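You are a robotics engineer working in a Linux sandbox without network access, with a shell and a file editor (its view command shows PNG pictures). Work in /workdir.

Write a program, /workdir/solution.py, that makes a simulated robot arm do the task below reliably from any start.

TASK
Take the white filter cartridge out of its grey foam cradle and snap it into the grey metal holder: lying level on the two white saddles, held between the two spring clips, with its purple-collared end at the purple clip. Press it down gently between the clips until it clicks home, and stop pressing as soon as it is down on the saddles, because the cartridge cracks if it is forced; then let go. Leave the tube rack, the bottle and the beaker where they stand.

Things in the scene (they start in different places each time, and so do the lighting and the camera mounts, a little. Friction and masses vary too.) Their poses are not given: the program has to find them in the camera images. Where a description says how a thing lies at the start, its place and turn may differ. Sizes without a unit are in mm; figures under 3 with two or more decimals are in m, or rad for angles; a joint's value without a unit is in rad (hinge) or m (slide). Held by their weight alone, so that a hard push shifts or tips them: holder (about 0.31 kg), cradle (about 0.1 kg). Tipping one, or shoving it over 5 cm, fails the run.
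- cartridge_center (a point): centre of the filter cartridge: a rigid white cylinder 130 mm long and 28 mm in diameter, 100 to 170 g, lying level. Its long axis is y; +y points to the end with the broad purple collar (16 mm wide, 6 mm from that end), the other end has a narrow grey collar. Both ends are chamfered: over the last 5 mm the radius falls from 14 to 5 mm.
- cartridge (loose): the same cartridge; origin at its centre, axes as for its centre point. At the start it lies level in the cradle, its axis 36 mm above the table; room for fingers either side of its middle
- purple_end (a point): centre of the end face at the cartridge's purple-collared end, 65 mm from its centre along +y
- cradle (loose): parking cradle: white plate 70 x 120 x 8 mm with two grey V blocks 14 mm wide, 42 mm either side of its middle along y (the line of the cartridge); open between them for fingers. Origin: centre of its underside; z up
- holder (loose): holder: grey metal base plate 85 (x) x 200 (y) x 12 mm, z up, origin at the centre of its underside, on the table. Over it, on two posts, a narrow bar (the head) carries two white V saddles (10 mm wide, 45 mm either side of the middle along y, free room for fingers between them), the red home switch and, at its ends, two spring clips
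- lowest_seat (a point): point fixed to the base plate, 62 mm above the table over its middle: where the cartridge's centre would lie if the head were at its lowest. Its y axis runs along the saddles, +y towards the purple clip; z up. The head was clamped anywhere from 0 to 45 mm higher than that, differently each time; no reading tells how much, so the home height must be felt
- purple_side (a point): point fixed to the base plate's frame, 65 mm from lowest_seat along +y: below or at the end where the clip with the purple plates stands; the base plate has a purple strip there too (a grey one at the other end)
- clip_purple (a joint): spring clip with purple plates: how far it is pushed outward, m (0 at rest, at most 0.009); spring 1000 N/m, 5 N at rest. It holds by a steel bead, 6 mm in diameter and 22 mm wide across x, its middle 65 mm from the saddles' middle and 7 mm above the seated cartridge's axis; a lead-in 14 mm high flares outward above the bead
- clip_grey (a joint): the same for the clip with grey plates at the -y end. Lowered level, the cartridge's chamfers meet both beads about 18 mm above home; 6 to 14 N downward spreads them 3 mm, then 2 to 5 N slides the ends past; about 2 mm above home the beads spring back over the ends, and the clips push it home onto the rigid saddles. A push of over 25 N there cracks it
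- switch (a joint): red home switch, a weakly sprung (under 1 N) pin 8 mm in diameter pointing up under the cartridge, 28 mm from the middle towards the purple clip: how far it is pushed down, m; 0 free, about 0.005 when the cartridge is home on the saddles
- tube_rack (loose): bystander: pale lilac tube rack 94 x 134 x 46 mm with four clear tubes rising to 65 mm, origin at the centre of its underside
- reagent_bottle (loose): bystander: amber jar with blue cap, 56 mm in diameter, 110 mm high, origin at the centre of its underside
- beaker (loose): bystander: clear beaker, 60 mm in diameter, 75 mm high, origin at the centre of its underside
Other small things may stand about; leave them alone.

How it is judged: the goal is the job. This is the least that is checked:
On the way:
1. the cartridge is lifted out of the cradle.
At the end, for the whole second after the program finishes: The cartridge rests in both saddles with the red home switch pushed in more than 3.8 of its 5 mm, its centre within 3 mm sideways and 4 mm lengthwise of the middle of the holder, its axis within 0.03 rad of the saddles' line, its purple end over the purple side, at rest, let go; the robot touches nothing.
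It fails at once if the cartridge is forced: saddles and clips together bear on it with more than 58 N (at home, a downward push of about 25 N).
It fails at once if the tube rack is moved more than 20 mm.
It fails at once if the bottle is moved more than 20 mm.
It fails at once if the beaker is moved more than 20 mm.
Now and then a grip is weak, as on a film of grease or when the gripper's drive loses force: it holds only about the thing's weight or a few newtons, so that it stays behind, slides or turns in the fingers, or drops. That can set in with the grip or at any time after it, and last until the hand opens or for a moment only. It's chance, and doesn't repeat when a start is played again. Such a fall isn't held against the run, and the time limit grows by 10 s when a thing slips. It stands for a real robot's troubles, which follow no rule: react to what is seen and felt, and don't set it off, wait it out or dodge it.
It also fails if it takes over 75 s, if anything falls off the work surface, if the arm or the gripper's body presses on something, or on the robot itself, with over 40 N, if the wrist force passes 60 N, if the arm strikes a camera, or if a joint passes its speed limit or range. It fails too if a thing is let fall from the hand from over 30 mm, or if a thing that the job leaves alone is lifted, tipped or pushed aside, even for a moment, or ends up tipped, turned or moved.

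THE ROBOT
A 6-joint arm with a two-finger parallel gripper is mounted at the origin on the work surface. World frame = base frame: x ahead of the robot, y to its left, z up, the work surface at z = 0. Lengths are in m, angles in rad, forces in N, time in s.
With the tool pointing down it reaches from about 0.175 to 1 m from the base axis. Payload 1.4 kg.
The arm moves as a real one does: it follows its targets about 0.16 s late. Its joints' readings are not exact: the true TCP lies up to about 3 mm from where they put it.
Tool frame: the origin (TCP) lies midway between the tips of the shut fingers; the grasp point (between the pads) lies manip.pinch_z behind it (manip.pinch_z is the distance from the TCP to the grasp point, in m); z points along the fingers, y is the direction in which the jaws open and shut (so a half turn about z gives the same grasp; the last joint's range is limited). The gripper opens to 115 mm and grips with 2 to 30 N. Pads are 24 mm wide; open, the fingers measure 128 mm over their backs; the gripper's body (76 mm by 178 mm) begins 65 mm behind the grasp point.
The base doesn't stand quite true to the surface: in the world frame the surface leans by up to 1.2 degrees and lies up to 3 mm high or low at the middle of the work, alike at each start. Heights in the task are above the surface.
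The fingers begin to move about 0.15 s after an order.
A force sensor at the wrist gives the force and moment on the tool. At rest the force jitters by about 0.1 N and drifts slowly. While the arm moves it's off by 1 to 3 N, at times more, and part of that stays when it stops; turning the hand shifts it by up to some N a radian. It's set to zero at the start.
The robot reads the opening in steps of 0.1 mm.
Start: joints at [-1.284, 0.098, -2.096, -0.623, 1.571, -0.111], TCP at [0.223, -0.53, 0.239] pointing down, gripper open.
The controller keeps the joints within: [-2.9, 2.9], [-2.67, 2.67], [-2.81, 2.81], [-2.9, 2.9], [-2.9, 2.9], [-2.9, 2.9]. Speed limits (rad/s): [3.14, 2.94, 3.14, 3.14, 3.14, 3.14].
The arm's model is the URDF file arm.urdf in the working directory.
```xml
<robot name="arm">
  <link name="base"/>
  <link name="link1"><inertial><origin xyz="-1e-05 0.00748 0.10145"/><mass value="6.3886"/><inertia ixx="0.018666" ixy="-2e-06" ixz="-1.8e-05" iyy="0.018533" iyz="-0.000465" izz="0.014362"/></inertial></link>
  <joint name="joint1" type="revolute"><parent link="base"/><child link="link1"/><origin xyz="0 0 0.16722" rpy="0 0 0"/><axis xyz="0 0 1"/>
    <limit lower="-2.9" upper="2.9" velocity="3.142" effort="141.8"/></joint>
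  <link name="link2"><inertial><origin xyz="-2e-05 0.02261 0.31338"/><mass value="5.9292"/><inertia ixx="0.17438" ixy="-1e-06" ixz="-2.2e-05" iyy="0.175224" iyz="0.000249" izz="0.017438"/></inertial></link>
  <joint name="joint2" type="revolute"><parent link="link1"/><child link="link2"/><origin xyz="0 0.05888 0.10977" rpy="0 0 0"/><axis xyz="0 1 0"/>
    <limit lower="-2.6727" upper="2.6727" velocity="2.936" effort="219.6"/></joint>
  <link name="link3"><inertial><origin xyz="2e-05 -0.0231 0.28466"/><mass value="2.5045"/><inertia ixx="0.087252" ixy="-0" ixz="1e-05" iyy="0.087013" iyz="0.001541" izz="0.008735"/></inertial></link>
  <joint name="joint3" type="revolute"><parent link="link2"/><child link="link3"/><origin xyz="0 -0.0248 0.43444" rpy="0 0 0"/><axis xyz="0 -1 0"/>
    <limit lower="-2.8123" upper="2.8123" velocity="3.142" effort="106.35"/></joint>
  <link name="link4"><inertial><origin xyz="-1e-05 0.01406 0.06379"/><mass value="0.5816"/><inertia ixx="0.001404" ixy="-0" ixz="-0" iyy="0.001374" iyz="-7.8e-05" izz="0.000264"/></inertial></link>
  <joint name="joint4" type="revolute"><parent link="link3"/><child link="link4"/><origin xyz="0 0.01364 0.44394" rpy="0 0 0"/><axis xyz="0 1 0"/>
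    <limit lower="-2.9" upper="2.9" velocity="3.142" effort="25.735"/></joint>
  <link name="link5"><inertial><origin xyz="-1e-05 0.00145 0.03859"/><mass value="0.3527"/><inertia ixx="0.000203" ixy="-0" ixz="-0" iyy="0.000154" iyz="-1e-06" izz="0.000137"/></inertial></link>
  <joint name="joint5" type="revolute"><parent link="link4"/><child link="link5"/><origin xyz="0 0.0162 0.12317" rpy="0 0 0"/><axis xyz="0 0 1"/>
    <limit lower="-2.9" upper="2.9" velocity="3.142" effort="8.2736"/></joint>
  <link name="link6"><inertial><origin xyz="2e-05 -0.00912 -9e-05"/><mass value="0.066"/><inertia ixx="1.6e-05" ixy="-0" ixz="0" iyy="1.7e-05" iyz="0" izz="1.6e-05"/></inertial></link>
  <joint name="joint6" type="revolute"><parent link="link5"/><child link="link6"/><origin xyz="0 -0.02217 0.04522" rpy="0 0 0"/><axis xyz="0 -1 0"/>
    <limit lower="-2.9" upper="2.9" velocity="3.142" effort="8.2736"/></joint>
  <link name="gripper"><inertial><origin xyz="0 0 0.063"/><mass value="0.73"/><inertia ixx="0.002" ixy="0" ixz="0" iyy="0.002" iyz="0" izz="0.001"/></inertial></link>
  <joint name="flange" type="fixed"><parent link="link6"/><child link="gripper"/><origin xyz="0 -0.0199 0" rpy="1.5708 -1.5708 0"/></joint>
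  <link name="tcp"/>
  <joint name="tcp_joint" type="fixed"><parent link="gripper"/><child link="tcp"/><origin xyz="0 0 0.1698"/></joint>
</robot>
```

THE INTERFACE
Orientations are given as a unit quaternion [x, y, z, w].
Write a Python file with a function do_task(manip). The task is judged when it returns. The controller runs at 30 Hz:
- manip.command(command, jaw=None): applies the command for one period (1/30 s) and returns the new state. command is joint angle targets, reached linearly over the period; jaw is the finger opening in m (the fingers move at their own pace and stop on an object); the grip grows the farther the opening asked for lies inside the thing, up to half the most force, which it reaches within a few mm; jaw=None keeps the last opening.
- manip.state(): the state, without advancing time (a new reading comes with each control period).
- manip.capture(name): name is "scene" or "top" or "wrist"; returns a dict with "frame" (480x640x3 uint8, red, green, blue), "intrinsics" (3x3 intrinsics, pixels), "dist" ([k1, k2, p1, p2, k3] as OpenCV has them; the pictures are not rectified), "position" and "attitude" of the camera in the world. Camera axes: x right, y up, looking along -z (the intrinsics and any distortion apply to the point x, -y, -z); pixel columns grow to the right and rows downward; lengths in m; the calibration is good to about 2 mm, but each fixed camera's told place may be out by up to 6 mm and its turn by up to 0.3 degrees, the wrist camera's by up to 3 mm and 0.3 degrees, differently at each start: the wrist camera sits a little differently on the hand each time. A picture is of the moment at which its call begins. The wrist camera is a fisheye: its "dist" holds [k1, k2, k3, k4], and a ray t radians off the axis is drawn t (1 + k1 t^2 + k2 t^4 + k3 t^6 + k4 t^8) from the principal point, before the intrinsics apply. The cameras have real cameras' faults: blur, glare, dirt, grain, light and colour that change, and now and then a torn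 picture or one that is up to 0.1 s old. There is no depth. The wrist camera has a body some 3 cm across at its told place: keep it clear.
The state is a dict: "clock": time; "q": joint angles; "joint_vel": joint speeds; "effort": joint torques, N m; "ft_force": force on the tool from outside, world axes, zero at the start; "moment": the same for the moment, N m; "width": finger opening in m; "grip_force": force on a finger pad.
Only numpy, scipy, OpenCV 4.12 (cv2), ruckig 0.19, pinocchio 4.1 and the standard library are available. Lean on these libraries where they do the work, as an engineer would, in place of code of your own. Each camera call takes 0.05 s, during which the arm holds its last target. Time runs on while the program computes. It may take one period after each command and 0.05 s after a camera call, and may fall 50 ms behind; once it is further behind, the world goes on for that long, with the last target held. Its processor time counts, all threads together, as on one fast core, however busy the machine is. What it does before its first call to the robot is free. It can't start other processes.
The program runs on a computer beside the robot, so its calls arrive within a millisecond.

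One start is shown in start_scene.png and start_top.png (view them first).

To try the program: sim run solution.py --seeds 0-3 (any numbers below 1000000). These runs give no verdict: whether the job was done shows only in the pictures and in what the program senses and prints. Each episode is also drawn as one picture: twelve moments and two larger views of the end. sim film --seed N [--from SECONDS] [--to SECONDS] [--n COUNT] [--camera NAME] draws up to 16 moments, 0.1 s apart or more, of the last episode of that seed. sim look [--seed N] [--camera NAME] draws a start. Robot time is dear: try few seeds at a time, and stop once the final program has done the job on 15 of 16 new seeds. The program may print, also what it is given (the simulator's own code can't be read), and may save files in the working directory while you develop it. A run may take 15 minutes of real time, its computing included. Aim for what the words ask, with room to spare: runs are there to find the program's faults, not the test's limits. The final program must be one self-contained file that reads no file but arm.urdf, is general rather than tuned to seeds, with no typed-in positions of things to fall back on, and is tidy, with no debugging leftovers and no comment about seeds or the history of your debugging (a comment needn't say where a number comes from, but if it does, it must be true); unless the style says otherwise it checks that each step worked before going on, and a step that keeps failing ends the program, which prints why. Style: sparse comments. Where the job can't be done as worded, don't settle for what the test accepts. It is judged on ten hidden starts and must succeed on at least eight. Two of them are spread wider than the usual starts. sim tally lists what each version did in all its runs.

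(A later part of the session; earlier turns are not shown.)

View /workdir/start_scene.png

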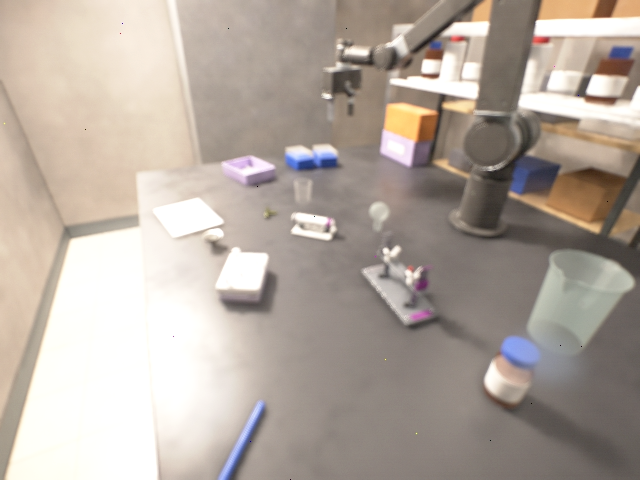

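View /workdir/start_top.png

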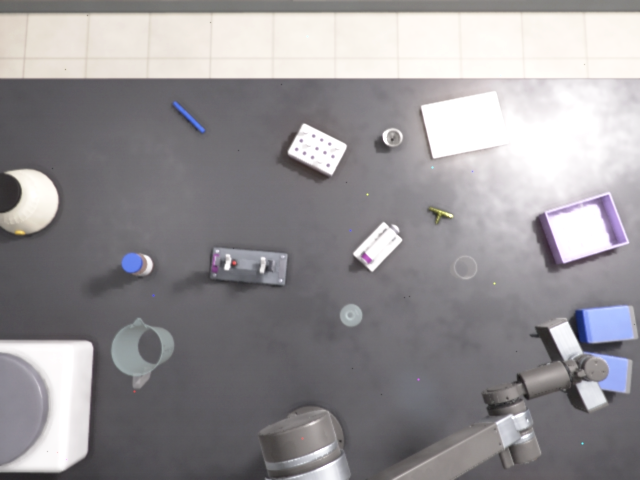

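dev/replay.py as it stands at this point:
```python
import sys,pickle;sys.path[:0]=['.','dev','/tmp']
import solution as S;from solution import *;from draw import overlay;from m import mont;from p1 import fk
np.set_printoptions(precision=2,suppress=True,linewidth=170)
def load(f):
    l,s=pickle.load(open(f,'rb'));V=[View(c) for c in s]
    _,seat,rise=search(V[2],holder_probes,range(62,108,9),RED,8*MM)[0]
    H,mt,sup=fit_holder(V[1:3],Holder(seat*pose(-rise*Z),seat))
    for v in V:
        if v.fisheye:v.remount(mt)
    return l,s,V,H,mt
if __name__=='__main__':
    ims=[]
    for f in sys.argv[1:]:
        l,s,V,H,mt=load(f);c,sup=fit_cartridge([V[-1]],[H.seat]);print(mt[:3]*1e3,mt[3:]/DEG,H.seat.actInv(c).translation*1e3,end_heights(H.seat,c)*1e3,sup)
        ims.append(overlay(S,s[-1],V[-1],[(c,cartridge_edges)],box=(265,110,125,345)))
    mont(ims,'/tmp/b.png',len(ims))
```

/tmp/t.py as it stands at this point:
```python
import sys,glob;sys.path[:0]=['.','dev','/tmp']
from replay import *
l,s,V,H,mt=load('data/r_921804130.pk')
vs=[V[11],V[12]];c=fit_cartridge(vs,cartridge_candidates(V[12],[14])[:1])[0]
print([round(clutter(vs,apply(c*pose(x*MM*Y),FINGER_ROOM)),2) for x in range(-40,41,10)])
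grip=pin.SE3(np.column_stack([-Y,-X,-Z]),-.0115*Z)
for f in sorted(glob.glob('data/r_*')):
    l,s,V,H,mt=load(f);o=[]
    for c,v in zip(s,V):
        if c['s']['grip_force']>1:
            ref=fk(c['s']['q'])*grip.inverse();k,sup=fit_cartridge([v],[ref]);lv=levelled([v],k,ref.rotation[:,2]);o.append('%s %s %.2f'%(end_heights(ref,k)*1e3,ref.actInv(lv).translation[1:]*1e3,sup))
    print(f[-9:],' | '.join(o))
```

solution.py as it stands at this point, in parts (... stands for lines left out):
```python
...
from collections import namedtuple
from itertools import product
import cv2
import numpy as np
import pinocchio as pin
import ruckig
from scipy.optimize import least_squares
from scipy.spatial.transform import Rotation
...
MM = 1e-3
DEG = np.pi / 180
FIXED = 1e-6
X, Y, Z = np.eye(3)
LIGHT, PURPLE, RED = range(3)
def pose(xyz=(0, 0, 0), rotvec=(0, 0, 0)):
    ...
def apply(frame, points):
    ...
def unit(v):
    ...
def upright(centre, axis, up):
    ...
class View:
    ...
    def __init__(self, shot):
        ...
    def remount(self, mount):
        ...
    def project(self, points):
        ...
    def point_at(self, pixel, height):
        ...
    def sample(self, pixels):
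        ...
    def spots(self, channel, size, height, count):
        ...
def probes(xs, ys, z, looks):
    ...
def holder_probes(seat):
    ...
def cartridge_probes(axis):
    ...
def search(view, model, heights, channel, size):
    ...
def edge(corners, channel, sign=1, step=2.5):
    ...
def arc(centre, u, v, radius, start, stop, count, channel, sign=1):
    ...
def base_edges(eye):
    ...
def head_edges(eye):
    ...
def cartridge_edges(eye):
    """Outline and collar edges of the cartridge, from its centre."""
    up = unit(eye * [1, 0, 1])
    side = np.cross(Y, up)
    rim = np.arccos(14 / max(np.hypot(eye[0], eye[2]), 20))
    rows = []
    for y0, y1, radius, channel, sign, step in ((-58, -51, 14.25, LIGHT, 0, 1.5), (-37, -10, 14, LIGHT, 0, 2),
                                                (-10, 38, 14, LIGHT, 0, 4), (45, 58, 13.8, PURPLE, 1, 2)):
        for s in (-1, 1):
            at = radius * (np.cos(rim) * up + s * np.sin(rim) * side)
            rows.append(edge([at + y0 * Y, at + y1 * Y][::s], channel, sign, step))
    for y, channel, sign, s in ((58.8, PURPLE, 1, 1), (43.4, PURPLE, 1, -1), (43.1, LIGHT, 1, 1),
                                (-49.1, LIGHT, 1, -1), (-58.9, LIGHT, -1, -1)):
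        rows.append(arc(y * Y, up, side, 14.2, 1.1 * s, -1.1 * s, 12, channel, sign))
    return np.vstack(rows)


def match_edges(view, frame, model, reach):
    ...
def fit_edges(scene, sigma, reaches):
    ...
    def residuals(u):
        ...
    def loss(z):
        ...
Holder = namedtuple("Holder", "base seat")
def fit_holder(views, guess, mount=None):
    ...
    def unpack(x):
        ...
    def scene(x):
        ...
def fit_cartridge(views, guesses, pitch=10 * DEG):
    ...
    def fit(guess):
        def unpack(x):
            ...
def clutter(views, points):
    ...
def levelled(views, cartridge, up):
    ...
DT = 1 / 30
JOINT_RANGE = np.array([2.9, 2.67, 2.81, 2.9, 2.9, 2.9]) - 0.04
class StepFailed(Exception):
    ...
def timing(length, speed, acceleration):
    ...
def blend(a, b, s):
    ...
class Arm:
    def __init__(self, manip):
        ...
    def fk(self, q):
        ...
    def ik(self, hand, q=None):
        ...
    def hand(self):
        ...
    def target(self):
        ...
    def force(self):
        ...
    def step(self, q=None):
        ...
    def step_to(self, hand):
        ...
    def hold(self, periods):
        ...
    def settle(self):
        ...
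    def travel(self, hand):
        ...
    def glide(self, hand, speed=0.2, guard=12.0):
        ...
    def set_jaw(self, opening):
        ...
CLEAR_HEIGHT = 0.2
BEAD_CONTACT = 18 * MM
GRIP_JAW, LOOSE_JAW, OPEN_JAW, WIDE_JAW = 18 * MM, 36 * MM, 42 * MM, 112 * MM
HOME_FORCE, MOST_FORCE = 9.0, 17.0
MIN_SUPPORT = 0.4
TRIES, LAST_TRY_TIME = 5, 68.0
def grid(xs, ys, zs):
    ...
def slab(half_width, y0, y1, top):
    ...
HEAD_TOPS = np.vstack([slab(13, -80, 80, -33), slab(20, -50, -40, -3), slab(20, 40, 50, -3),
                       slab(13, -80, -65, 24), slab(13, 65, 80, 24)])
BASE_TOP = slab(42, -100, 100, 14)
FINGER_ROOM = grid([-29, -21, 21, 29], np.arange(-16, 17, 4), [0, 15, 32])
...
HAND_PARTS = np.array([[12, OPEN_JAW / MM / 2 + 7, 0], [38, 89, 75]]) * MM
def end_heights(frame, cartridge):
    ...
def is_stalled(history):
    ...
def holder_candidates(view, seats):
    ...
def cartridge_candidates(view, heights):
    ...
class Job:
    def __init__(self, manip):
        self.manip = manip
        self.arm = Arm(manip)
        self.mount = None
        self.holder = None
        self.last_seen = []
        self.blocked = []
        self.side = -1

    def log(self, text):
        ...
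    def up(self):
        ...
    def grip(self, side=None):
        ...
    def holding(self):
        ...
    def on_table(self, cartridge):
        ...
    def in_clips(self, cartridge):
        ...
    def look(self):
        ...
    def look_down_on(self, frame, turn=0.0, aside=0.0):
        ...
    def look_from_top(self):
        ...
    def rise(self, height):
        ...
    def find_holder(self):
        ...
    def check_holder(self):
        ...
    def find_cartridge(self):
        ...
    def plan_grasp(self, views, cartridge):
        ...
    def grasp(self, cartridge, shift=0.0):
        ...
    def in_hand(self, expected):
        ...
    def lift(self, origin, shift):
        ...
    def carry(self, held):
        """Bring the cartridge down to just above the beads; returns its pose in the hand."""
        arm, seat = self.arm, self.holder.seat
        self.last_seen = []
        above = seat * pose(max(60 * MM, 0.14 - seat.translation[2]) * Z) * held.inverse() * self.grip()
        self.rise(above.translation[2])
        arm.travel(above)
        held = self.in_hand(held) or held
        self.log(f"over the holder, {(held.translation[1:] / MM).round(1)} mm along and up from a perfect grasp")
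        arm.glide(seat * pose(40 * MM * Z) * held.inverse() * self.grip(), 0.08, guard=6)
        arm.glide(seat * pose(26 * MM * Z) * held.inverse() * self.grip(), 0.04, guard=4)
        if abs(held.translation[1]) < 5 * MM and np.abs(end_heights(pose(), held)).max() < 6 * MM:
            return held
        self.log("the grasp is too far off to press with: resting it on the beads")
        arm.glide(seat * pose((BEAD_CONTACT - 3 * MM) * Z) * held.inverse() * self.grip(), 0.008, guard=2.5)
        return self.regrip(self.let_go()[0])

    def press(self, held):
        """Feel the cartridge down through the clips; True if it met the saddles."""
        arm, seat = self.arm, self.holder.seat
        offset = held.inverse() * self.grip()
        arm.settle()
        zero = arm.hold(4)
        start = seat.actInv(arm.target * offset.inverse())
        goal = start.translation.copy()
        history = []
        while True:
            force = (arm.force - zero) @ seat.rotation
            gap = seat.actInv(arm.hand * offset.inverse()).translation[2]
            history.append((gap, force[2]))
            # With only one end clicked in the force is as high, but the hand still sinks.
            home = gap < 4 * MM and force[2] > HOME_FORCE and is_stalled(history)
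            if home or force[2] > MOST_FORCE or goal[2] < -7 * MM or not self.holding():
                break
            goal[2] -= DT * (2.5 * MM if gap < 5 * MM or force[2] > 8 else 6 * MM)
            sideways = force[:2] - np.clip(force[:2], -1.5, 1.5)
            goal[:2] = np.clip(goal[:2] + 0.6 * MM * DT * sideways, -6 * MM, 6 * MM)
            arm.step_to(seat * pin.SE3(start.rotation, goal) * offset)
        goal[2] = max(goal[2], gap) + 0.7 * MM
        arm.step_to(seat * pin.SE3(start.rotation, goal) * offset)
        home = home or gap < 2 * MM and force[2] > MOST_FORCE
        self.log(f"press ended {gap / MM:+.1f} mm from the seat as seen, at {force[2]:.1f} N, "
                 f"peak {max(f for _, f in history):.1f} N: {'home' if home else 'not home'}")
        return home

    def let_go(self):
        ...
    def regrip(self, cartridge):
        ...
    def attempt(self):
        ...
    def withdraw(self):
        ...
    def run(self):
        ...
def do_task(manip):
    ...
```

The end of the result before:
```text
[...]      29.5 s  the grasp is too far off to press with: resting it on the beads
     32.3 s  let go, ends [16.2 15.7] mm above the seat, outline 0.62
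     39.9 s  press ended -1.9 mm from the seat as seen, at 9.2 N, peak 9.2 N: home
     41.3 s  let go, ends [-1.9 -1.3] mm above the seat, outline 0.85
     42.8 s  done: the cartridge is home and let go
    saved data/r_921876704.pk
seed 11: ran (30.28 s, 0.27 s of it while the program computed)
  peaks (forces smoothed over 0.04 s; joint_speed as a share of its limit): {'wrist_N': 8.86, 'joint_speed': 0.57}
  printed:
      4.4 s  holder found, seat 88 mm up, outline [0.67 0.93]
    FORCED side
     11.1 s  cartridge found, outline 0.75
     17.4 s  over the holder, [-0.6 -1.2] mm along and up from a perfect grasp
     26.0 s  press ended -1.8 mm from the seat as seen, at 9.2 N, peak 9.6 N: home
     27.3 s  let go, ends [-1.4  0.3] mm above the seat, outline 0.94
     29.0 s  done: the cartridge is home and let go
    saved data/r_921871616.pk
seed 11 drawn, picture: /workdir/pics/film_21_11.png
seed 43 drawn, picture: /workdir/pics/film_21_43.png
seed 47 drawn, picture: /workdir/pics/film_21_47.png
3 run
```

```bash
cd /workdir; cat > /tmp/t.py <<'E'
import sys,glob;sys.path[:0]=['.','dev','/tmp']
from replay import *
grip=pin.SE3(np.column_stack([-Y,-X,-Z]),-.0115*Z);ims=[]
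for f,sh in (('data/r_921879410.pk',.02),('data/r_921876704.pk',-.02)):
    l,s,V,H,mt=load(f);o=[]
    for c,v in zip(s,V):
        if c['s']['grip_force']>1:
            ref=fk(c['s']['q'])*grip.inverse()*pose(sh*Y);k,sup=fit_cartridge([v],[ref]);print(end_heights(ref,k)*1e3,sup,c['s']['grip_force'])
            ims.append(overlay(S,c,v,[(k,cartridge_edges)],s=3,box=(260,40,130,420)))
mont(ims,'/tmp/b.png',6,.85)
l,s,V,H,mt=load('data/r_921879410.pk')
for r in l[::5]:
    if 32<r['clock']<39.4:print(round(r['clock'],2),H.seat.actInv(fk(r['q'])*grip.inverse()).translation*1e3,r['ft_force'],round(r['width']*1e3,1),round(r['grip_force'],1))
E
python3 /tmp/t.py
```

View /tmp/b.png

```text
[ 2.09 -6.65] 0.47692307692307695 14.998464435338974
[ 1.55 -6.86] 0.5076923076923077 14.99072179198265
[ 0.06 -7.74] 0.49230769230769234 14.991601333022118
[2.81 4.96] 0.43846153846153846 15.000741379335523
[2.18 0.34] 0.6615384615384615 14.988008618820459
[1.3 0.4] 0.8538461538461538 14.988060230389237
32.09 [-0.19 -0.56 22.21] [-0.46 -0.13 -0.19] 36.0 0.0
32.26 [-0.1  -0.6  19.77] [-0.09 -0.18  0.14] 36.0 0.0
32.42 [-0.02 -0.64 17.39] [-0.19 -0.17 -0.03] 36.0 0.0
32.59 [-0.1  -0.66 15.08] [-0.52  0.07 -0.04] 36.0 0.0
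32.76 [-0.05 -0.67 14.63] [-0.51 -0.06 -0.01] 36.0 0.0
32.92 [-0.02 -0.68 14.66] [-0.74 -0.21  0.02] 28.5 0.2
33.09 [-0.01 -0.68 14.67] [-0.27  0.03 -0.08] 27.6 15.0
33.26 [-0.02 -0.67 14.66] [-0.47  0.19  0.03] 27.7 7.3
33.42 [ 0.1  -0.69 14.67] [-0.94  0.03 -0.  ] 27.7 7.3
33.59 [ 0.21 -0.72 13.82] [-0.07 -0.33  0.5 ] 27.7 7.3
33.76 [-0.03 -0.71 12.43] [-0.56 -0.33  0.55] 27.7 7.3
33.92 [ 0.   -0.72 11.41] [-0.21  0.32  0.31] 27.5 7.3
34.09 [ 0.02 -0.73 10.49] [-0.49 -0.13 -0.02] 27.5 7.3
34.26 [ 0.13 -0.76  9.63] [-1.04 -0.02  2.93] 27.5 15.0
34.42 [ 0.61 -0.78  9.16] [-1.58 -0.54  6.03] 27.5 15.0
34.59 [ 1.04 -0.81  8.55] [-1.06 -0.7   6.69] 27.5 15.0
34.76 [ 1.33 -0.83  7.79] [-0.64 -0.84  7.55] 27.5 15.0
34.92 [ 1.52 -0.84  6.96] [-0.76 -0.27  8.12] 27.5 15.0
35.09 [ 1.35 -0.92  5.89] [ 0.34 -0.62  5.79] 27.5 15.0
35.26 [ 1.28 -0.95  5.  ] [-0.08  0.07  5.23] 27.5 15.0
35.42 [ 1.19 -0.95  3.96] [0.23 0.37 4.94] 27.5 15.0
35.59 [ 1.14 -0.95  3.35] [-0.11  0.43  4.79] 27.5 15.0
35.76 [ 1.12 -0.95  2.94] [-0.1   0.45  4.74] 27.5 15.0
35.92 [ 1.09 -0.95  2.5 ] [-0.53  0.19  4.85] 27.5 15.0
36.09 [ 1.07 -0.96  2.07] [-0.35  0.22  5.12] 27.5 15.0
36.26 [ 1.04 -0.9   1.63] [-0.25  0.24  5.17] 27.5 15.0
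36.42 [ 1.01 -0.87  1.19] [-0.39  0.46  4.98] 27.5 15.0
36.59 [ 0.73 -0.75  0.42] [-0.88  0.62  3.15] 27.5 15.0
36.76 [ 0.45 -0.62 -0.35] [0.53 1.03 2.72] 27.5 15.0
36.92 [ 0.24 -0.6  -0.99] [0.2  0.89 1.87] 27.5 15.0
37.09 [ 0.09 -0.59 -1.46] [0.4  0.73 1.69] 27.5 15.0
37.26 [-0.2  -0.56 -2.1 ] [ 0.91  0.68 -0.77] 27.5 15.0
37.42 [-0.54 -0.48 -2.78] [-0.62  0.6   0.23] 27.5 15.0
37.59 [-0.4  -0.49 -2.93] [-0.76  0.15  0.41] 27.5 15.0
37.76 [-0.32 -0.49 -3.26] [-0.55  0.14  0.82] 27.5 15.0
37.92 [-0.3  -0.51 -3.68] [-0.57  0.38  0.96] 27.5 15.0
38.09 [-0.2  -0.53 -4.08] [-0.55  0.22  1.23] 27.5 15.0
38.26 [-0.11 -0.55 -4.47] [-0.51  0.66  0.83] 27.5 15.0
38.42 [-0.08 -0.56 -4.87] [-0.56  0.5   0.16] 27.5 15.0
38.59 [-0.02 -0.57 -5.24] [-0.46  0.55  0.49] 27.5 15.0
38.76 [ 0.11 -0.59 -5.52] [-0.8   0.3   1.32] 27.5 15.0
38.92 [ 0.22 -0.62 -5.8 ] [-1.08 -0.26  2.68] 27.5 15.0
39.09 [ 0.36 -0.63 -6.08] [-1.24 -0.18  4.  ] 27.5 15.0
39.26 [ 0.49 -0.65 -6.38] [-1.73 -0.29  5.44] 27.5 15.0
```

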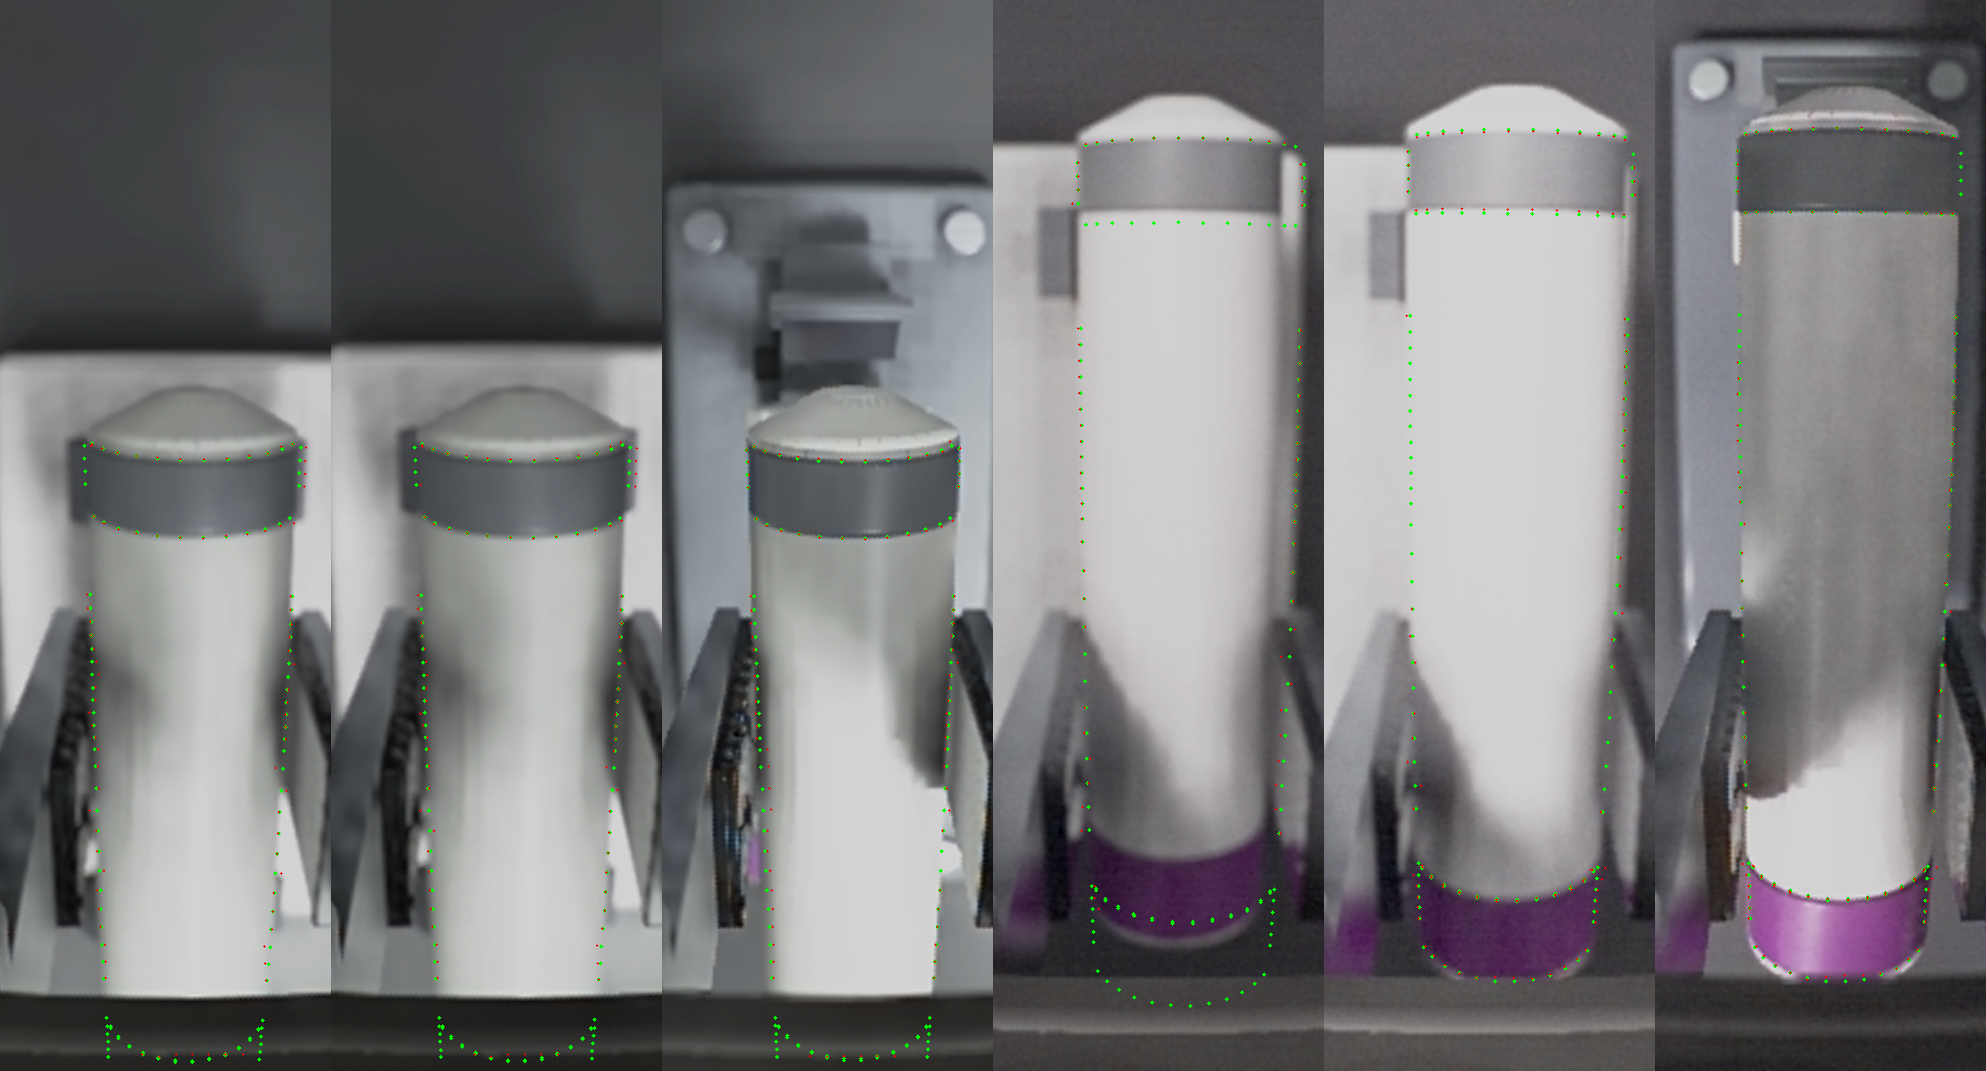

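```bash
cd /workdir; python3 - <<'E'
s=open('solution.py').read()
def rep(a,b):
    global s
    assert s.count(a)==1,a
    s=s.replace(a,b)
rep('''    for y, channel, sign, s in ((58.8, PURPLE, 1, 1), (43.4, PURPLE, 1, -1), (43.1, LIGHT, 1, 1),
                                (-49.1, LIGHT, 1, -1), (-58.9, LIGHT, -1, -1)):
        rows.append(arc(y * Y, up, side, 14.2, 1.1 * s, -1.1 * s, 12, channel, sign))
''','''    for y, s, count, channel, sign in ((58.8, 1, 10, PURPLE, 1), (43.4, -1, 22, PURPLE, 1),
                                       (-49.1, -1, 16, LIGHT, 1), (-58.9, -1, 12, LIGHT, -1)):
        rows.append(arc(y * Y, up, side, 14.2, 1.1 * s, -1.1 * s, count, channel, sign))
''')
rep('''        if free and held is not None and arm.state["grip_force"] > 8 \\
                and np.abs(end_heights(gripped, held)).max() < 4 * MM:
            return held
        arm.glide(origin * (held or gripped).inverse() * self.grip(), 0.02, guard=3)
''','''        # After a put-back the camera's doubts count for less; the press copes with a poor grasp.
        unmoved = self.put_backs > 0 if held is None else \\
            np.abs(end_heights(gripped, held)).max() < (5 + 3 * self.put_backs) * MM
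        if free and unmoved and arm.state["grip_force"] > 8:
            return held or gripped
        self.put_backs += 1
        arm.glide(origin * (held or gripped).inverse() * self.grip(), 0.02, guard=3)
''')
rep("        self.blocked = []\n","        self.blocked = []\n        self.put_backs = 0\n")
rep("goal[2] < -7 * MM","goal[2] < -9 * MM")
open('solution.py','w').write(s)
E
cat > /tmp/t.py <<'E'
import sys,glob;sys.path[:0]=['.','dev','/tmp']
from replay import *
grip=pin.SE3(np.column_stack([-Y,-X,-Z]),-.0115*Z)
print(bool(pose()), (pose() or 1) is not 1)
for f in sorted(glob.glob('data/r_*')):
    if '871616' in f: continue
    l,s,V,H,mt=load(f);o=[];sh={'879410':.02,'876704':-.02}.get(f[-9:-3],0)
    for c,v in zip(s,V):
        if c['s']['grip_force']>1:
            ref=fk(c['s']['q'])*grip.inverse()*pose(sh*Y);k,sup=fit_cartridge([v],[ref]);lv=levelled([v],k,ref.rotation[:,2]);o.append('%s %s %.2f'%(end_heights(ref,k)*1e3,ref.actInv(lv).translation[1:]*1e3,sup))
    k,sup=fit_cartridge([V[-1]],[H.seat])
    print(f[-9:],' | '.join(o),' END',end_heights(H.seat,k)*1e3,round(sup,2))
E
python3 /tmp/t.py 2>&1 | grep -v Warn
```

```text
  print(bool(pose()), (pose() or 1) is not 1)
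True True
740176.pk [-1.    1.18] [-0.61  0.94] 0.75 | [-0.19  0.64] [-0.6   0.54] 0.72  END [-0.71  0.27] 0.83
740396.pk [-1.96  0.52] [-0.11 -0.03] 0.72 | [-0.98 -0.14] [ 0.01 -0.3 ] 0.79  END [ 0.19 -0.78] 0.89
740470.pk [-0.11  0.24] [-0.35  0.18] 0.72 | [ 1.21 -0.42] [-0.35 -0.2 ] 0.85  END [ 0.2  -1.41] 0.92
740774.pk [-1.67  1.03] [-0.45  0.6 ] 0.66 | [-2.48 -2.21] [-0.31 -2.24] 0.86  END [ 0.53 -0.43] 0.92
765874.pk [-4.5  -1.83] [ 0.05 -3.51] 0.60  END [-1.8 -0. ] 0.82
772873.pk [-2.79  1.26] [-0.85  0.67] 0.73 | [0.54 0.55] [-0.89  0.54] 0.83  END [-1.85 -0.8 ] 0.9
782766.pk [-3.06  0.96] [-0.18  0.46] 0.75 | [-3.07  1.  ] [-0.23  0.52] 0.72 | [0.4  0.45] [-0.31  0.44] 0.79  END [-0.28 -0.58] 0.87
804130.pk [-2.62  0.41] [-0.09 -0.09] 0.62  END [ 0. -0.] 0.0
806094.pk [-0.66  0.93] [-0.87  0.78] 0.84 | [ -8.5  -11.52] [ -1.1  -11.17] 0.80 | [1.53 0.95] [-1.09  1.  ] 0.82 | [-0.53  0.57] [-1.05  0.44] 0.84  END [-0.07 -0.51] 0.86
820211.pk [-2.03  0.96] [0.1  0.43] 0.65 | [0.32 0.26] [0.13 0.27] 0.74  END [-0.84 -1.11] 0.83
821071.pk [-3.24  0.45] [-0.33 -0.13] 0.59 | [ 0.1  -0.17] [-0.32 -0.12] 0.76  END [-0.36 -0.84] 0.92
857200.pk [-0.24 -0.23] [ 0.06 -0.23] 0.70 | [ 0.96 -1.65] [ 0.11 -0.72] 0.55  END [-0.49 -1.18] 0.85
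857280.pk [-0.48  0.99] [-0.95  0.85] 0.84 | [1.28 0.55] [-1.08  0.64] 0.82 | [-0.86  0.2 ] [-1.01  0.07] 0.88  END [-0.89 -1.37] 0.85
857305.pk [-2.25  0.63] [-0.11  0.1 ] 0.62 | [-3.23  0.39] [-0.2   0.05] 0.62 | [-0.16 -0.22] [-0.18 -0.21] 0.71  END [-1.17 -0.87] 0.82
858319.pk [-1.42  0.87] [-0.35 -0.58] 0.60 | [-2.18  2.1 ] [-0.59 -0.71] 0.49 | [ 0.57 -0.33] [-0.64  0.26] 0.60  END [-1.76 -0.8 ] 0.88
876704.pk [2.07 6.66] [-0.75  3.91] 0.47 | [1.63 0.96] [-1.01  1.09] 0.62 | [1.13 0.39] [-0.74  0.57] 0.85  END [-2.03 -1.14] 0.86
879410.pk [ 1.7  -5.68] [ 0.16 -1.05] 0.46 | [ 0.72 -4.96] [ 0.39 -1.88] 0.47 | [  0.23 -10.64] [-1.02 -5.21] 0.50  END [-2.25 -1.61] 0.86
```

```bash
cd /workdir; python3 - <<'E'
s=open('solution.py').read()
i=s.index('        arm.glide(seat * pose(40 * MM * Z)');j=s.index('        return self.regrip(self.let_go()[0])')
s=s[:i]+'''        offset = held.inverse() * self.grip()
        if arm.glide(seat * pose(40 * MM * Z) * offset, 0.08, guard=6) \\
                and arm.glide(seat * pose(26 * MM * Z) * offset, 0.04, guard=4):
            if abs(held.translation[1]) < 5 * MM and np.abs(end_heights(pose(), held)).max() < 6 * MM:
                return held
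            arm.glide(seat * pose((BEAD_CONTACT - 3 * MM) * Z) * offset, 0.008, guard=2.5)
        self.log("the grasp is too far off to press with: gripping it afresh on the beads")
'''+s[j:]
open('solution.py','w').write(s)
E
sed -n 1,345p solution.py; sim run solution.py --seeds 100-107
```

```text
"""Move the filter cartridge from its cradle into the spring-clip holder."""
from collections import namedtuple
from itertools import product

import cv2
import numpy as np
import pinocchio as pin
import ruckig
from scipy.optimize import least_squares
from scipy.spatial.transform import Rotation

cv2.setNumThreads(1)

MM = 1e-3
DEG = np.pi / 180
FIXED = 1e-6
X, Y, Z = np.eye(3)
LIGHT, PURPLE, RED = range(3)


def pose(xyz=(0, 0, 0), rotvec=(0, 0, 0)):
    return pin.SE3(pin.exp3(np.array(rotvec, float)), np.array(xyz, float))


def apply(frame, points):
    return points @ frame.rotation.T + frame.translation


def unit(v):
    return v / np.linalg.norm(v, axis=-1, keepdims=True)


def upright(centre, axis, up):
    """Frame with y along the axis and z as near to up as that allows."""
    x = unit(np.cross(axis, up))
    return pin.SE3(np.column_stack([x, axis, np.cross(x, axis)]), np.array(centre))


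# ---------------------------------------------------------------- vision

class View:
    """A picture as lightness, purple and red maps, and the camera that took it."""

    def __init__(self, shot):
        self.K, self.dist = np.array(shot["intrinsics"]), np.array(shot["dist"])
        self.fisheye = len(self.dist) == 4
        turn = Rotation.from_quat(shot["attitude"]).as_matrix() @ np.diag([1.0, -1, -1])
        self.told = self.camera = pin.SE3(turn, np.array(shot["position"]))
        r, g, b = cv2.split(cv2.GaussianBlur(shot["frame"].astype(np.float32), (0, 0), 0.8))
        purple, red = np.minimum(r, b) - g, r - np.maximum(g, b)
        self.maps = cv2.merge([g] + [np.maximum(m - np.median(m[::8, ::8]), 0) for m in (purple, red)])

    def remount(self, mount):
        self.camera = self.told * pose(mount[:3], mount[3:])
        return self

    def project(self, points):
        p = apply(self.camera.inverse(), points.reshape(-1, 3))
        p[:, 2] = np.maximum(p[:, 2], 0.01)
        if self.fisheye:
            uv = cv2.fisheye.distortPoints((p[:, :2] / p[:, 2:])[None], self.K, self.dist)
        else:
            uv = cv2.projectPoints(p, np.zeros(3), np.zeros(3), self.K, self.dist)[0]
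        return uv.reshape(*points.shape[:-1], 2)

    def point_at(self, pixel, height):
        undistort = cv2.fisheye.undistortPoints if self.fisheye else cv2.undistortPoints
        xy = undistort(np.array([[pixel]], float), self.K, self.dist).ravel()
        ray, eye = self.camera.rotation @ [*xy, 1], self.camera.translation
        return eye + ray * (height - eye[2]) / ray[2]

    def sample(self, pixels):
        return cv2.remap(self.maps, pixels.astype(np.float32), None, cv2.INTER_LINEAR,
                         borderMode=cv2.BORDER_REPLICATE)

    def spots(self, channel, size, height, count):
        """Strongest spots of a colour that are about `size` across at this height."""
        sigma = 0.3 * size * self.K[0, 0] / (self.camera.translation[2] - height)
        step = max(1, int(sigma / 2))
        m = cv2.resize(self.maps[..., channel], None, fx=1 / step, fy=1 / step, interpolation=cv2.INTER_AREA)
        m = cv2.GaussianBlur(m, (0, 0), sigma / step) - cv2.GaussianBlur(m, (0, 0), 2.5 * sigma / step)
        rows, cols = np.nonzero((m == cv2.dilate(m, np.ones((7, 7)))) & (m > 1))
        best = np.argsort(-m[rows, cols])[:count]
        return (np.column_stack([cols, rows])[best] + 0.5) * step - 0.5


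# Probes are rows of x, y, z (mm) and the lightness, purple and red expected there.
def probes(xs, ys, z, looks):
    return [(x, y, z, *looks) for x in xs for y in ys]


def holder_probes(seat):
    return np.array(
        probes([0], [28] * 3, seat - 9, (0, 0, 1))
        + probes([-15, -8, 0, 8, 15], [-45, 45], seat - 9, (1, 0, 0))
        + probes([-8, 8], [-58, -25, -10, 5, 15, 58], seat - 20, (0, 0, 0))
        + probes([-29, 29], [-45, 0, 28, 45], seat - 9, (0, 0, 0))
        + probes([-19, 0, 19], [89], 12, (0, 1, 0))
        + probes([-19, 19], [-89], 12, (0, 0, 0)))


def cartridge_probes(axis):
    return np.array(
        probes([0, -7, 7], [51, 47, 55], axis + 12, (0.3, 1, 0))
        + probes([-8, 0, 8], [-44, -32, -20, -5, 10, 25, 36], axis + 12, (1, 0, 0))
        + probes([-7, 0, 7], [-55], axis + 12, (0.5, 0, 0))
        + probes([-20, 20], [-42, 42], axis - 8, (0.4, 0, 0))
        + probes([-42, 42], [-50, -25, 0, 25, 50], max(axis - 28, 0), (0, 0, 0))
        + probes([-20, 0, 20], [-76, 76], axis, (0, 0, 0)))


def search(view, model, heights, channel, size):
    """Lay a model's first probe on each colour spot, at every turn; best matches first."""
    turns = Rotation.from_euler("z", np.arange(0, 360, 3)[:, None], degrees=True).as_matrix()
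    found = []
    for pixel in view.spots(channel, size, np.mean(heights) * MM, count=5 if view.fisheye else 20):
        matches = []
        for height in heights:
            table = model(height)
            points = table[:, :3] * MM @ turns.transpose(0, 2, 1)
            origins = view.point_at(pixel, table[0, 2] * MM) - points[:, 0]
            seen = view.sample(view.project(points + origins[:, None]))
            used = table[:, 3:].any(axis=0)
            seen = (seen - seen.mean(axis=1, keepdims=True))[..., used]
            want = (table[:, 3:] - table[:, 3:].mean(axis=0))[:, used]
            spread = np.sqrt((seen ** 2).sum(axis=1) + len(table)) * np.linalg.norm(want, axis=0)
            scores = np.clip((seen * want).sum(axis=1) / spread, 0, 1).prod(axis=1) ** (1 / used.sum())
            k = scores.argmax()
            matches.append((scores[k], pin.SE3(turns[k], origins[k] + [0, 0, height * MM]), height * MM))
        found.append(max(matches, key=lambda m: m[0]))
    return sorted(found, key=lambda m: -m[0])


# Edges are rows of a point, a second point along the edge, the map it shows in and its sign.
# Seen from above they run anticlockwise round a patch that is high (1), low (-1) or either (0).
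def edge(corners, channel, sign=1, step=2.5):
    rows = []
    for a, b in zip(np.array(corners[:-1], float), np.array(corners[1:], float)):
        n = max(1, int(np.linalg.norm(b - a) / step))
        points = a + (b - a) * (np.arange(n)[:, None] + 0.5) / n
        rows.append(np.column_stack([points * MM, (points + unit(b - a)) * MM, [[channel, sign]] * n]))
    return np.vstack(rows)


def arc(centre, u, v, radius, start, stop, count, channel, sign=1):
    t = np.linspace(start, stop, count)[:, None]
    points = np.array(centre) + radius * (np.cos(t) * u + np.sin(t) * v)
    along = np.sign(stop - start) * (np.cos(t) * v - np.sin(t) * u)
    return np.column_stack([points * MM, (points + along) * MM, [[channel, sign]] * count])


def base_edges(eye):
    """Edges of the holder's base plate, from the centre of its underside."""
    rows = [edge([(25, 82, 12), (25, 96, 12), (-25, 96, 12), (-25, 82, 12)], PURPLE)]
    for s in (-1, 1):
        rows.append(edge([(42 * s, -90 * s, 11), (42 * s, 90 * s, 11)], LIGHT, step=10))
        for y in (-88, 88):
            rows.append(arc((32 * s, y, 14.5), X, Y, 5, 0, 1.8 * np.pi, 10, LIGHT))
    return np.vstack(rows)


def head_edges(eye):
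    """Outlines of the saddles and the switch, from the centre of a seated cartridge."""
    away = np.arctan2(28 - eye[1], -eye[0])
    rows = [arc((0, 28, -9), X, Y, 4, away - 1.7, away + 1.7, 14, RED)]
    for y in (-45, 45):
        for s in (-1, 1):
            rows.append(edge([(19.8 * s, y - 4 * s, -7.9), (19.8 * s, y + 4 * s, -7.9)], LIGHT, step=1.3))
            face = y + 5 * s
            hidden = (eye[1] - face) * s < 0
            wing = [(19.8, -7.9), (15.6, -2.7), (6, -15)] if hidden else [(19.8, -7.9), (14, -15)]
            rows.append(edge([(x * s, face, z) for x, z in wing], LIGHT))
            rows.append(edge([(-x * s, face, z) for x, z in wing[::-1]], LIGHT))
    return np.vstack(rows)


def cartridge_edges(eye):
    """Outline and collar edges of the cartridge, from its centre."""
    up = unit(eye * [1, 0, 1])
    side = np.cross(Y, up)
    rim = np.arccos(14 / max(np.hypot(eye[0], eye[2]), 20))
    rows = []
    for y0, y1, radius, channel, sign, step in ((-58, -51, 14.25, LIGHT, 0, 1.5), (-37, -10, 14, LIGHT, 0, 2),
                                                (-10, 38, 14, LIGHT, 0, 4), (45, 58, 13.8, PURPLE, 1, 2)):
        for s in (-1, 1):
            at = radius * (np.cos(rim) * up + s * np.sin(rim) * side)
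            rows.append(edge([at + y0 * Y, at + y1 * Y][::s], channel, sign, step))
    for y, s, count, channel, sign in ((58.8, 1, 10, PURPLE, 1), (43.4, -1, 22, PURPLE, 1),
                                       (-49.1, -1, 16, LIGHT, 1), (-58.9, -1, 12, LIGHT, -1)):
        rows.append(arc(y * Y, up, side, 14.2, 1.1 * s, -1.1 * s, count, channel, sign))
    return np.vstack(rows)


def match_edges(view, frame, model, reach):
    """Pair a model's edge points with the strongest fitting edge within reach (pixels)."""
    rows = model(frame.actInv(view.camera.translation) / MM)
    at = view.project(apply(frame, rows[:, :3]))
    along = unit(view.project(apply(frame, rows[:, 3:6])) - at)
    normal = along[:, ::-1] * [-1, 1]
    offsets = np.arange(-reach - 2, reach + 3.0)
    line = at[:, None] + offsets[:, None] * normal[:, None]
    index = np.arange(len(rows))
    profile = sum(view.sample(line + k * along[:, None]) for k in (-1, 0, 1))[index, :, rows[:, 6].astype(int)] / 3
    fall = profile[:, :-2] - profile[:, 2:]
    fall = np.where(rows[:, 7:] == 0, np.abs(fall), fall * rows[:, 7:])
    peak = (fall[:, 1:-1] >= fall[:, :-2]) & (fall[:, 1:-1] > fall[:, 2:])
    k = (fall[:, 1:-1] * peak * np.exp(-(offsets[2:-2] / reach) ** 2)).argmax(axis=1)
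    a, b, c = (fall[index, k + j] for j in range(3))
    shift = offsets[2:-2][k] + 0.5 * (a - c) / np.minimum(a - 2 * b + c, -1e-6)
    inside = ((at > 3) & (at < np.array(view.maps.shape[1::-1]) - 3)).all(axis=1)
    good = peak[index, k] & (b > 3) & inside
    weight = np.minimum(b / 15, 1)
    return rows[good, :3], (at + shift[:, None] * normal)[good], (normal * weight[:, None])[good], \
        np.mean(good & (np.abs(shift) < 1.2))


def fit_edges(scene, sigma, reaches):
    """Fit parameters with a zero-mean prior; scene(x) yields (view, frame, model) for each part."""
    def residuals(u):
        errors = [((view.project(apply(frame, points)) - pixels) * normals).sum(axis=1)
                  for (view, frame, _), (points, pixels, normals, _) in zip(scene(u * sigma), pairs) if len(points)]
        return np.concatenate(errors + [u])

    def loss(z):
        # Cauchy loss on the edges, plain squares on the prior.
        rho = np.array([np.log1p(z), 1 / (1 + z), np.zeros_like(z)])
        rho[0, -len(x):], rho[1, -len(x):] = z[-len(x):], 1
        return rho

    x = np.zeros(len(sigma))
    for reach in reaches:
        pairs = [match_edges(*part, reach) for part in scene(x)]
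        x = sigma * least_squares(residuals, x / sigma, loss=loss, f_scale=reach / 5, max_nfev=4,
                                  x_scale="jac").x
    return x, np.array([match_edges(*part, 3)[3] for part in scene(x)])


Holder = namedtuple("Holder", "base seat")


def fit_holder(views, guess, mount=None):
    """Fit the holder and the wrist camera's mounting error; with that given, only a shove."""
    def unpack(x):
        base = guess.base * pose(x[:3], x[3:6])
        rise = guess.base.actInv(guess.seat).translation[2] + x[6]
        return Holder(base, base * pose((0, 0, rise))), x[7:] if mount is None else mount

    def scene(x):
        holder, error = unpack(x)
        return [part for v in views
                for part in ((v.remount(error), holder.base, base_edges), (v, holder.seat, head_edges))]

    if mount is None:
        sigma = [20 * MM, 20 * MM, 3 * MM, DEG, DEG, 10 * DEG, 20 * MM, 2 * MM, 2 * MM, 0.5 * MM] + [0.1 * DEG] * 3
    else:
        sigma = [20 * MM, 20 * MM, FIXED, FIXED, FIXED, 10 * DEG, FIXED]
    x, support = fit_edges(scene, np.array(sigma), (12, 8, 5, 3, 3))
    return *unpack(x), support.reshape(-1, 2).min(axis=0)


def fit_cartridge(views, guesses, pitch=10 * DEG):
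    """Best fit from several guesses, with the share of the outline that was found."""
    def fit(guess):
        def unpack(x):
            return guess * pose(x[:3], (x[3], 0, x[4]))

        x, support = fit_edges(lambda x: [(v, unpack(x), cartridge_edges) for v in views],
                               np.array([15 * MM] * 3 + [pitch, 10 * DEG]), (14, 8, 5, 3))
        return unpack(x), support.min()

    return max(map(fit, guesses), key=lambda result: result[1])


def clutter(views, points):
    """Share of the points that look much brighter than the table in every view."""
    bright = [v.sample(v.project(points)[None])[0, :, LIGHT] / np.median(v.maps[::8, ::8, LIGHT]) for v in views]
    return np.clip((np.min(bright, axis=0) - 1.3) / 0.4, 0, 1).mean()


def levelled(views, cartridge, up):
    """Refit a nearly level cartridge as level, since its pitch is the least well seen."""
    axis = cartridge.rotation[:, 1]
    if abs(axis @ up) > 4 * DEG:
        return upright(cartridge.translation, axis, up)
    level = upright(cartridge.translation, unit(axis - (axis @ up) * up), up)
    return fit_cartridge(views, [level], FIXED)[0]


# ---------------------------------------------------------------- arm

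DT = 1 / 30
JOINT_RANGE = np.array([2.9, 2.67, 2.81, 2.9, 2.9, 2.9]) - 0.04


class StepFailed(Exception):
    pass


def timing(length, speed, acceleration):
    """Jerk-limited progress from 0 to 1, one value per control period."""
    goal = ruckig.InputParameter(1)
    goal.current_position, goal.target_position = [0.0], [1.0]
    length = np.maximum(length, 1e-4)
    goal.max_velocity = [np.min(speed / length)]
    goal.max_acceleration = [np.min(acceleration / length)]
    goal.max_jerk = [6 * goal.max_acceleration[0]]
    path = ruckig.Trajectory(1)
    ruckig.Ruckig(1).calculate(goal, path)
    return [path.at_time(min(t, path.duration))[0][0] for t in np.arange(DT, path.duration + DT, DT)]


def blend(a, b, s):
    return pin.SE3(a.rotation @ pin.exp3(s * pin.log3(a.rotation.T @ b.rotation)),
                   a.translation + s * (b.translation - a.translation))


class Arm:
    def __init__(self, manip):
        self.model = pin.buildModelFromUrdf("arm.urdf")
        self.data = self.model.createData()
        self.tcp = self.model.getFrameId("tcp")
        self.manip = manip
        self.state = manip.state()
        self.q = np.array(self.state["q"])
        self.rest = self.q.copy()
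        self.jaw = None

    def fk(self, q):
        pin.framesForwardKinematics(self.model, self.data, q)
        return self.data.oMf[self.tcp].copy()

    def ik(self, hand, q=None):
        """Joints for a hand pose, near q or else in the starting posture; None if out of range."""
        fresh = q is None
        if fresh:
            q = self.rest.copy()
            q[0] = np.arctan2(hand.translation[1], hand.translation[0])
            q[5] = q[0] - np.arctan2(hand.rotation[1, 0], hand.rotation[0, 0])
        for _ in range(40):
            error = pin.log6(self.fk(q).actInv(hand)).vector
            if np.abs(error).max() < 1e-6:
                if fresh:
                    q[5] = (q[5] + np.pi) % (2 * np.pi) - np.pi
                return q if np.all(np.abs(q) < JOINT_RANGE) else None
            change = np.linalg.lstsq(pin.computeFrameJacobian(self.model, self.data, q, self.tcp), error)[0]
seed 100: ran (27.75 s)
  peaks (forces smoothed over 0.04 s; joint_speed as a share of its limit): {'wrist_N': 8.37, 'joint_speed': 0.57}
  printed:
      4.1 s  holder found, seat 96 mm up, outline [0.6  0.91]
      9.1 s  cartridge found, outline 0.66
     15.7 s  over the holder, [-0.2  0.1] mm along and up from a perfect grasp
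     23.6 s  press ended -0.3 mm from the seat as seen, at 9.7 N, peak 9.7 N: home
     24.9 s  let go, ends [ 0.6 -0. ] mm above the seat, outline 0.90
     26.4 s  done: the cartridge is home and let go
seed 101: ran (27.2 s, 0.05 s of it while the program computed)
  peaks (forces smoothed over 0.04 s; joint_speed as a share of its limit): {'wrist_N': 8.3, 'joint_speed': 0.57}
  printed:
      3.8 s  holder found, seat 98 mm up, outline [0.62 0.96]
      8.3 s  cartridge found, outline 0.65
     14.5 s  over the holder, [-0.5  0.1] mm along and up from a perfect grasp
     23.0 s  press ended -0.7 mm from the seat as seen, at 9.2 N, peak 9.5 N: home
     24.4 s  let go, ends [ 0.7 -0.7] mm above the seat, outline 0.83
     25.9 s  done: the cartridge is home and let go
seed 102: ran (29.08 s, 0.37 s of it while the program computed)
  peaks (forces smoothed over 0.04 s; joint_speed as a share of its limit): {'wrist_N': 8.91, 'joint_speed': 0.57}
  printed:
      4.2 s  holder found, seat 87 mm up, outline [0.63 0.96]
      9.2 s  cartridge found, outline 0.73
     16.0 s  over the holder, [ 0.3 -1.2] mm along and up from a perfect grasp
     24.8 s  press ended -2.1 mm from the seat as seen, at 9.3 N, peak 9.3 N: home
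     26.1 s  let go, ends [-2.  -0.3] mm above the seat, outline 0.78
     27.8 s  done: the cartridge is home and let go
seed 103: ran (27.14 s, 0.29 s of it while the program computed)
  peaks (forces smoothed over 0.04 s; joint_speed as a share of its limit): {'wrist_N': 8.7, 'joint_speed': 0.57}
  printed:
      3.9 s  holder found, seat 79 mm up, outline [0.77 0.83]
      8.3 s  cartridge found, outline 0.65
     14.4 s  over the holder, [-0.3 -0.4] mm along and up from a perfect grasp
     22.9 s  press ended -1.8 mm from the seat as seen, at 9.2 N, peak 9.3 N: home
     24.2 s  let go, ends [-0.7 -0.8] mm above the seat, outline 0.95
     25.8 s  done: the cartridge is home and let go
seed 104: ran (28.9 s, 0.05 s of it while the program computed)
  peaks (forces smoothed over 0.04 s; joint_speed as a share of its limit): {'wrist_N': 8.6, 'joint_speed': 0.57}
  printed:
      4.5 s  holder found, seat 85 mm up, outline [0.66 0.96]
      9.3 s  cartridge found, outline 0.72
     15.8 s  over the holder, [ 0.1 -0.6] mm along and up from a perfect grasp
     24.6 s  press ended -2.0 mm from the seat as seen, at 9.4 N, peak 9.6 N: home
     26.0 s  let go, ends [-3.  -1.4] mm above the seat, outline 0.95
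     27.6 s  done: the cartridge is home and let go
seed 105: ran (37.31 s, 0.14 s of it while the program computed)
  peaks (forces smoothed over 0.04 s; joint_speed as a share of its limit): {'wrist_N': 8.88, 'joint_speed': 0.57}
  printed:
      4.5 s  the holder was not found
     11.9 s  holder found, seat 73 mm up, outline [0.81 0.79]
     17.0 s  cartridge found, outline 0.56
     23.6 s  over the holder, [-0.1  0.6] mm along and up from a perfect grasp
     33.0 s  press ended -3.5 mm from the seat as seen, at 10.0 N, peak 10.0 N: home
     34.4 s  let go, ends [ 0.1 -3.3] mm above the seat, outline 0.87
     36.0 s  done: the cartridge is home and let go
seed 106: ran (27.62 s)
  peaks (forces smoothed over 0.04 s; joint_speed as a share of its limit): {'wrist_N': 8.7, 'joint_speed': 0.57}
  printed:
      3.9 s  holder found, seat 63 mm up, outline [0.56 0.95]
      8.3 s  cartridge found, outline 0.48
     14.3 s  over the holder, [ 0.  -0.1] mm along and up from a perfect grasp
     23.2 s  press ended -1.4 mm from the seat as seen, at 9.2 N, peak 9.7 N: home
     24.6 s  let go, ends [-4.6 -1.4] mm above the seat, outline 0.85
     26.3 s  done: the cartridge is home and let go
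seed 107: ran (28.36 s, 0.38 s of it while the program computed)
  peaks (forces smoothed over 0.04 s; joint_speed as a share of its limit): {'wrist_N': 8.48, 'joint_speed': 0.57}
  printed:
      4.3 s  holder found, seat 101 mm up, outline [0.7  0.94]
      9.2 s  cartridge found, outline 0.81
     15.9 s  over the holder, [ 0.2 -0.5] mm along and up from a perfect grasp
     24.1 s  press ended -1.0 mm from the seat as seen, at 9.1 N, peak 9.2 N: home
     25.5 s  let go, ends [-1.3 -0.3] mm above the seat, outline 0.92
     27.1 s  done: the cartridge is home and let go
seed 100 drawn, picture: /workdir/pics/film_29_100.png
seed 101 drawn, picture: /workdir/pics/film_29_101.png
seed 102 drawn, picture: /workdir/pics/film_29_102.png
seed 103 drawn, picture: /workdir/pics/film_29_103.png
seed 104 drawn, picture: /workdir/pics/film_29_104.png
seed 105 drawn, picture: /workdir/pics/film_29_105.png
seed 106 drawn, picture: /workdir/pics/film_29_106.png
seed 107 drawn, picture: /workdir/pics/film_29_107.png
8 run
```

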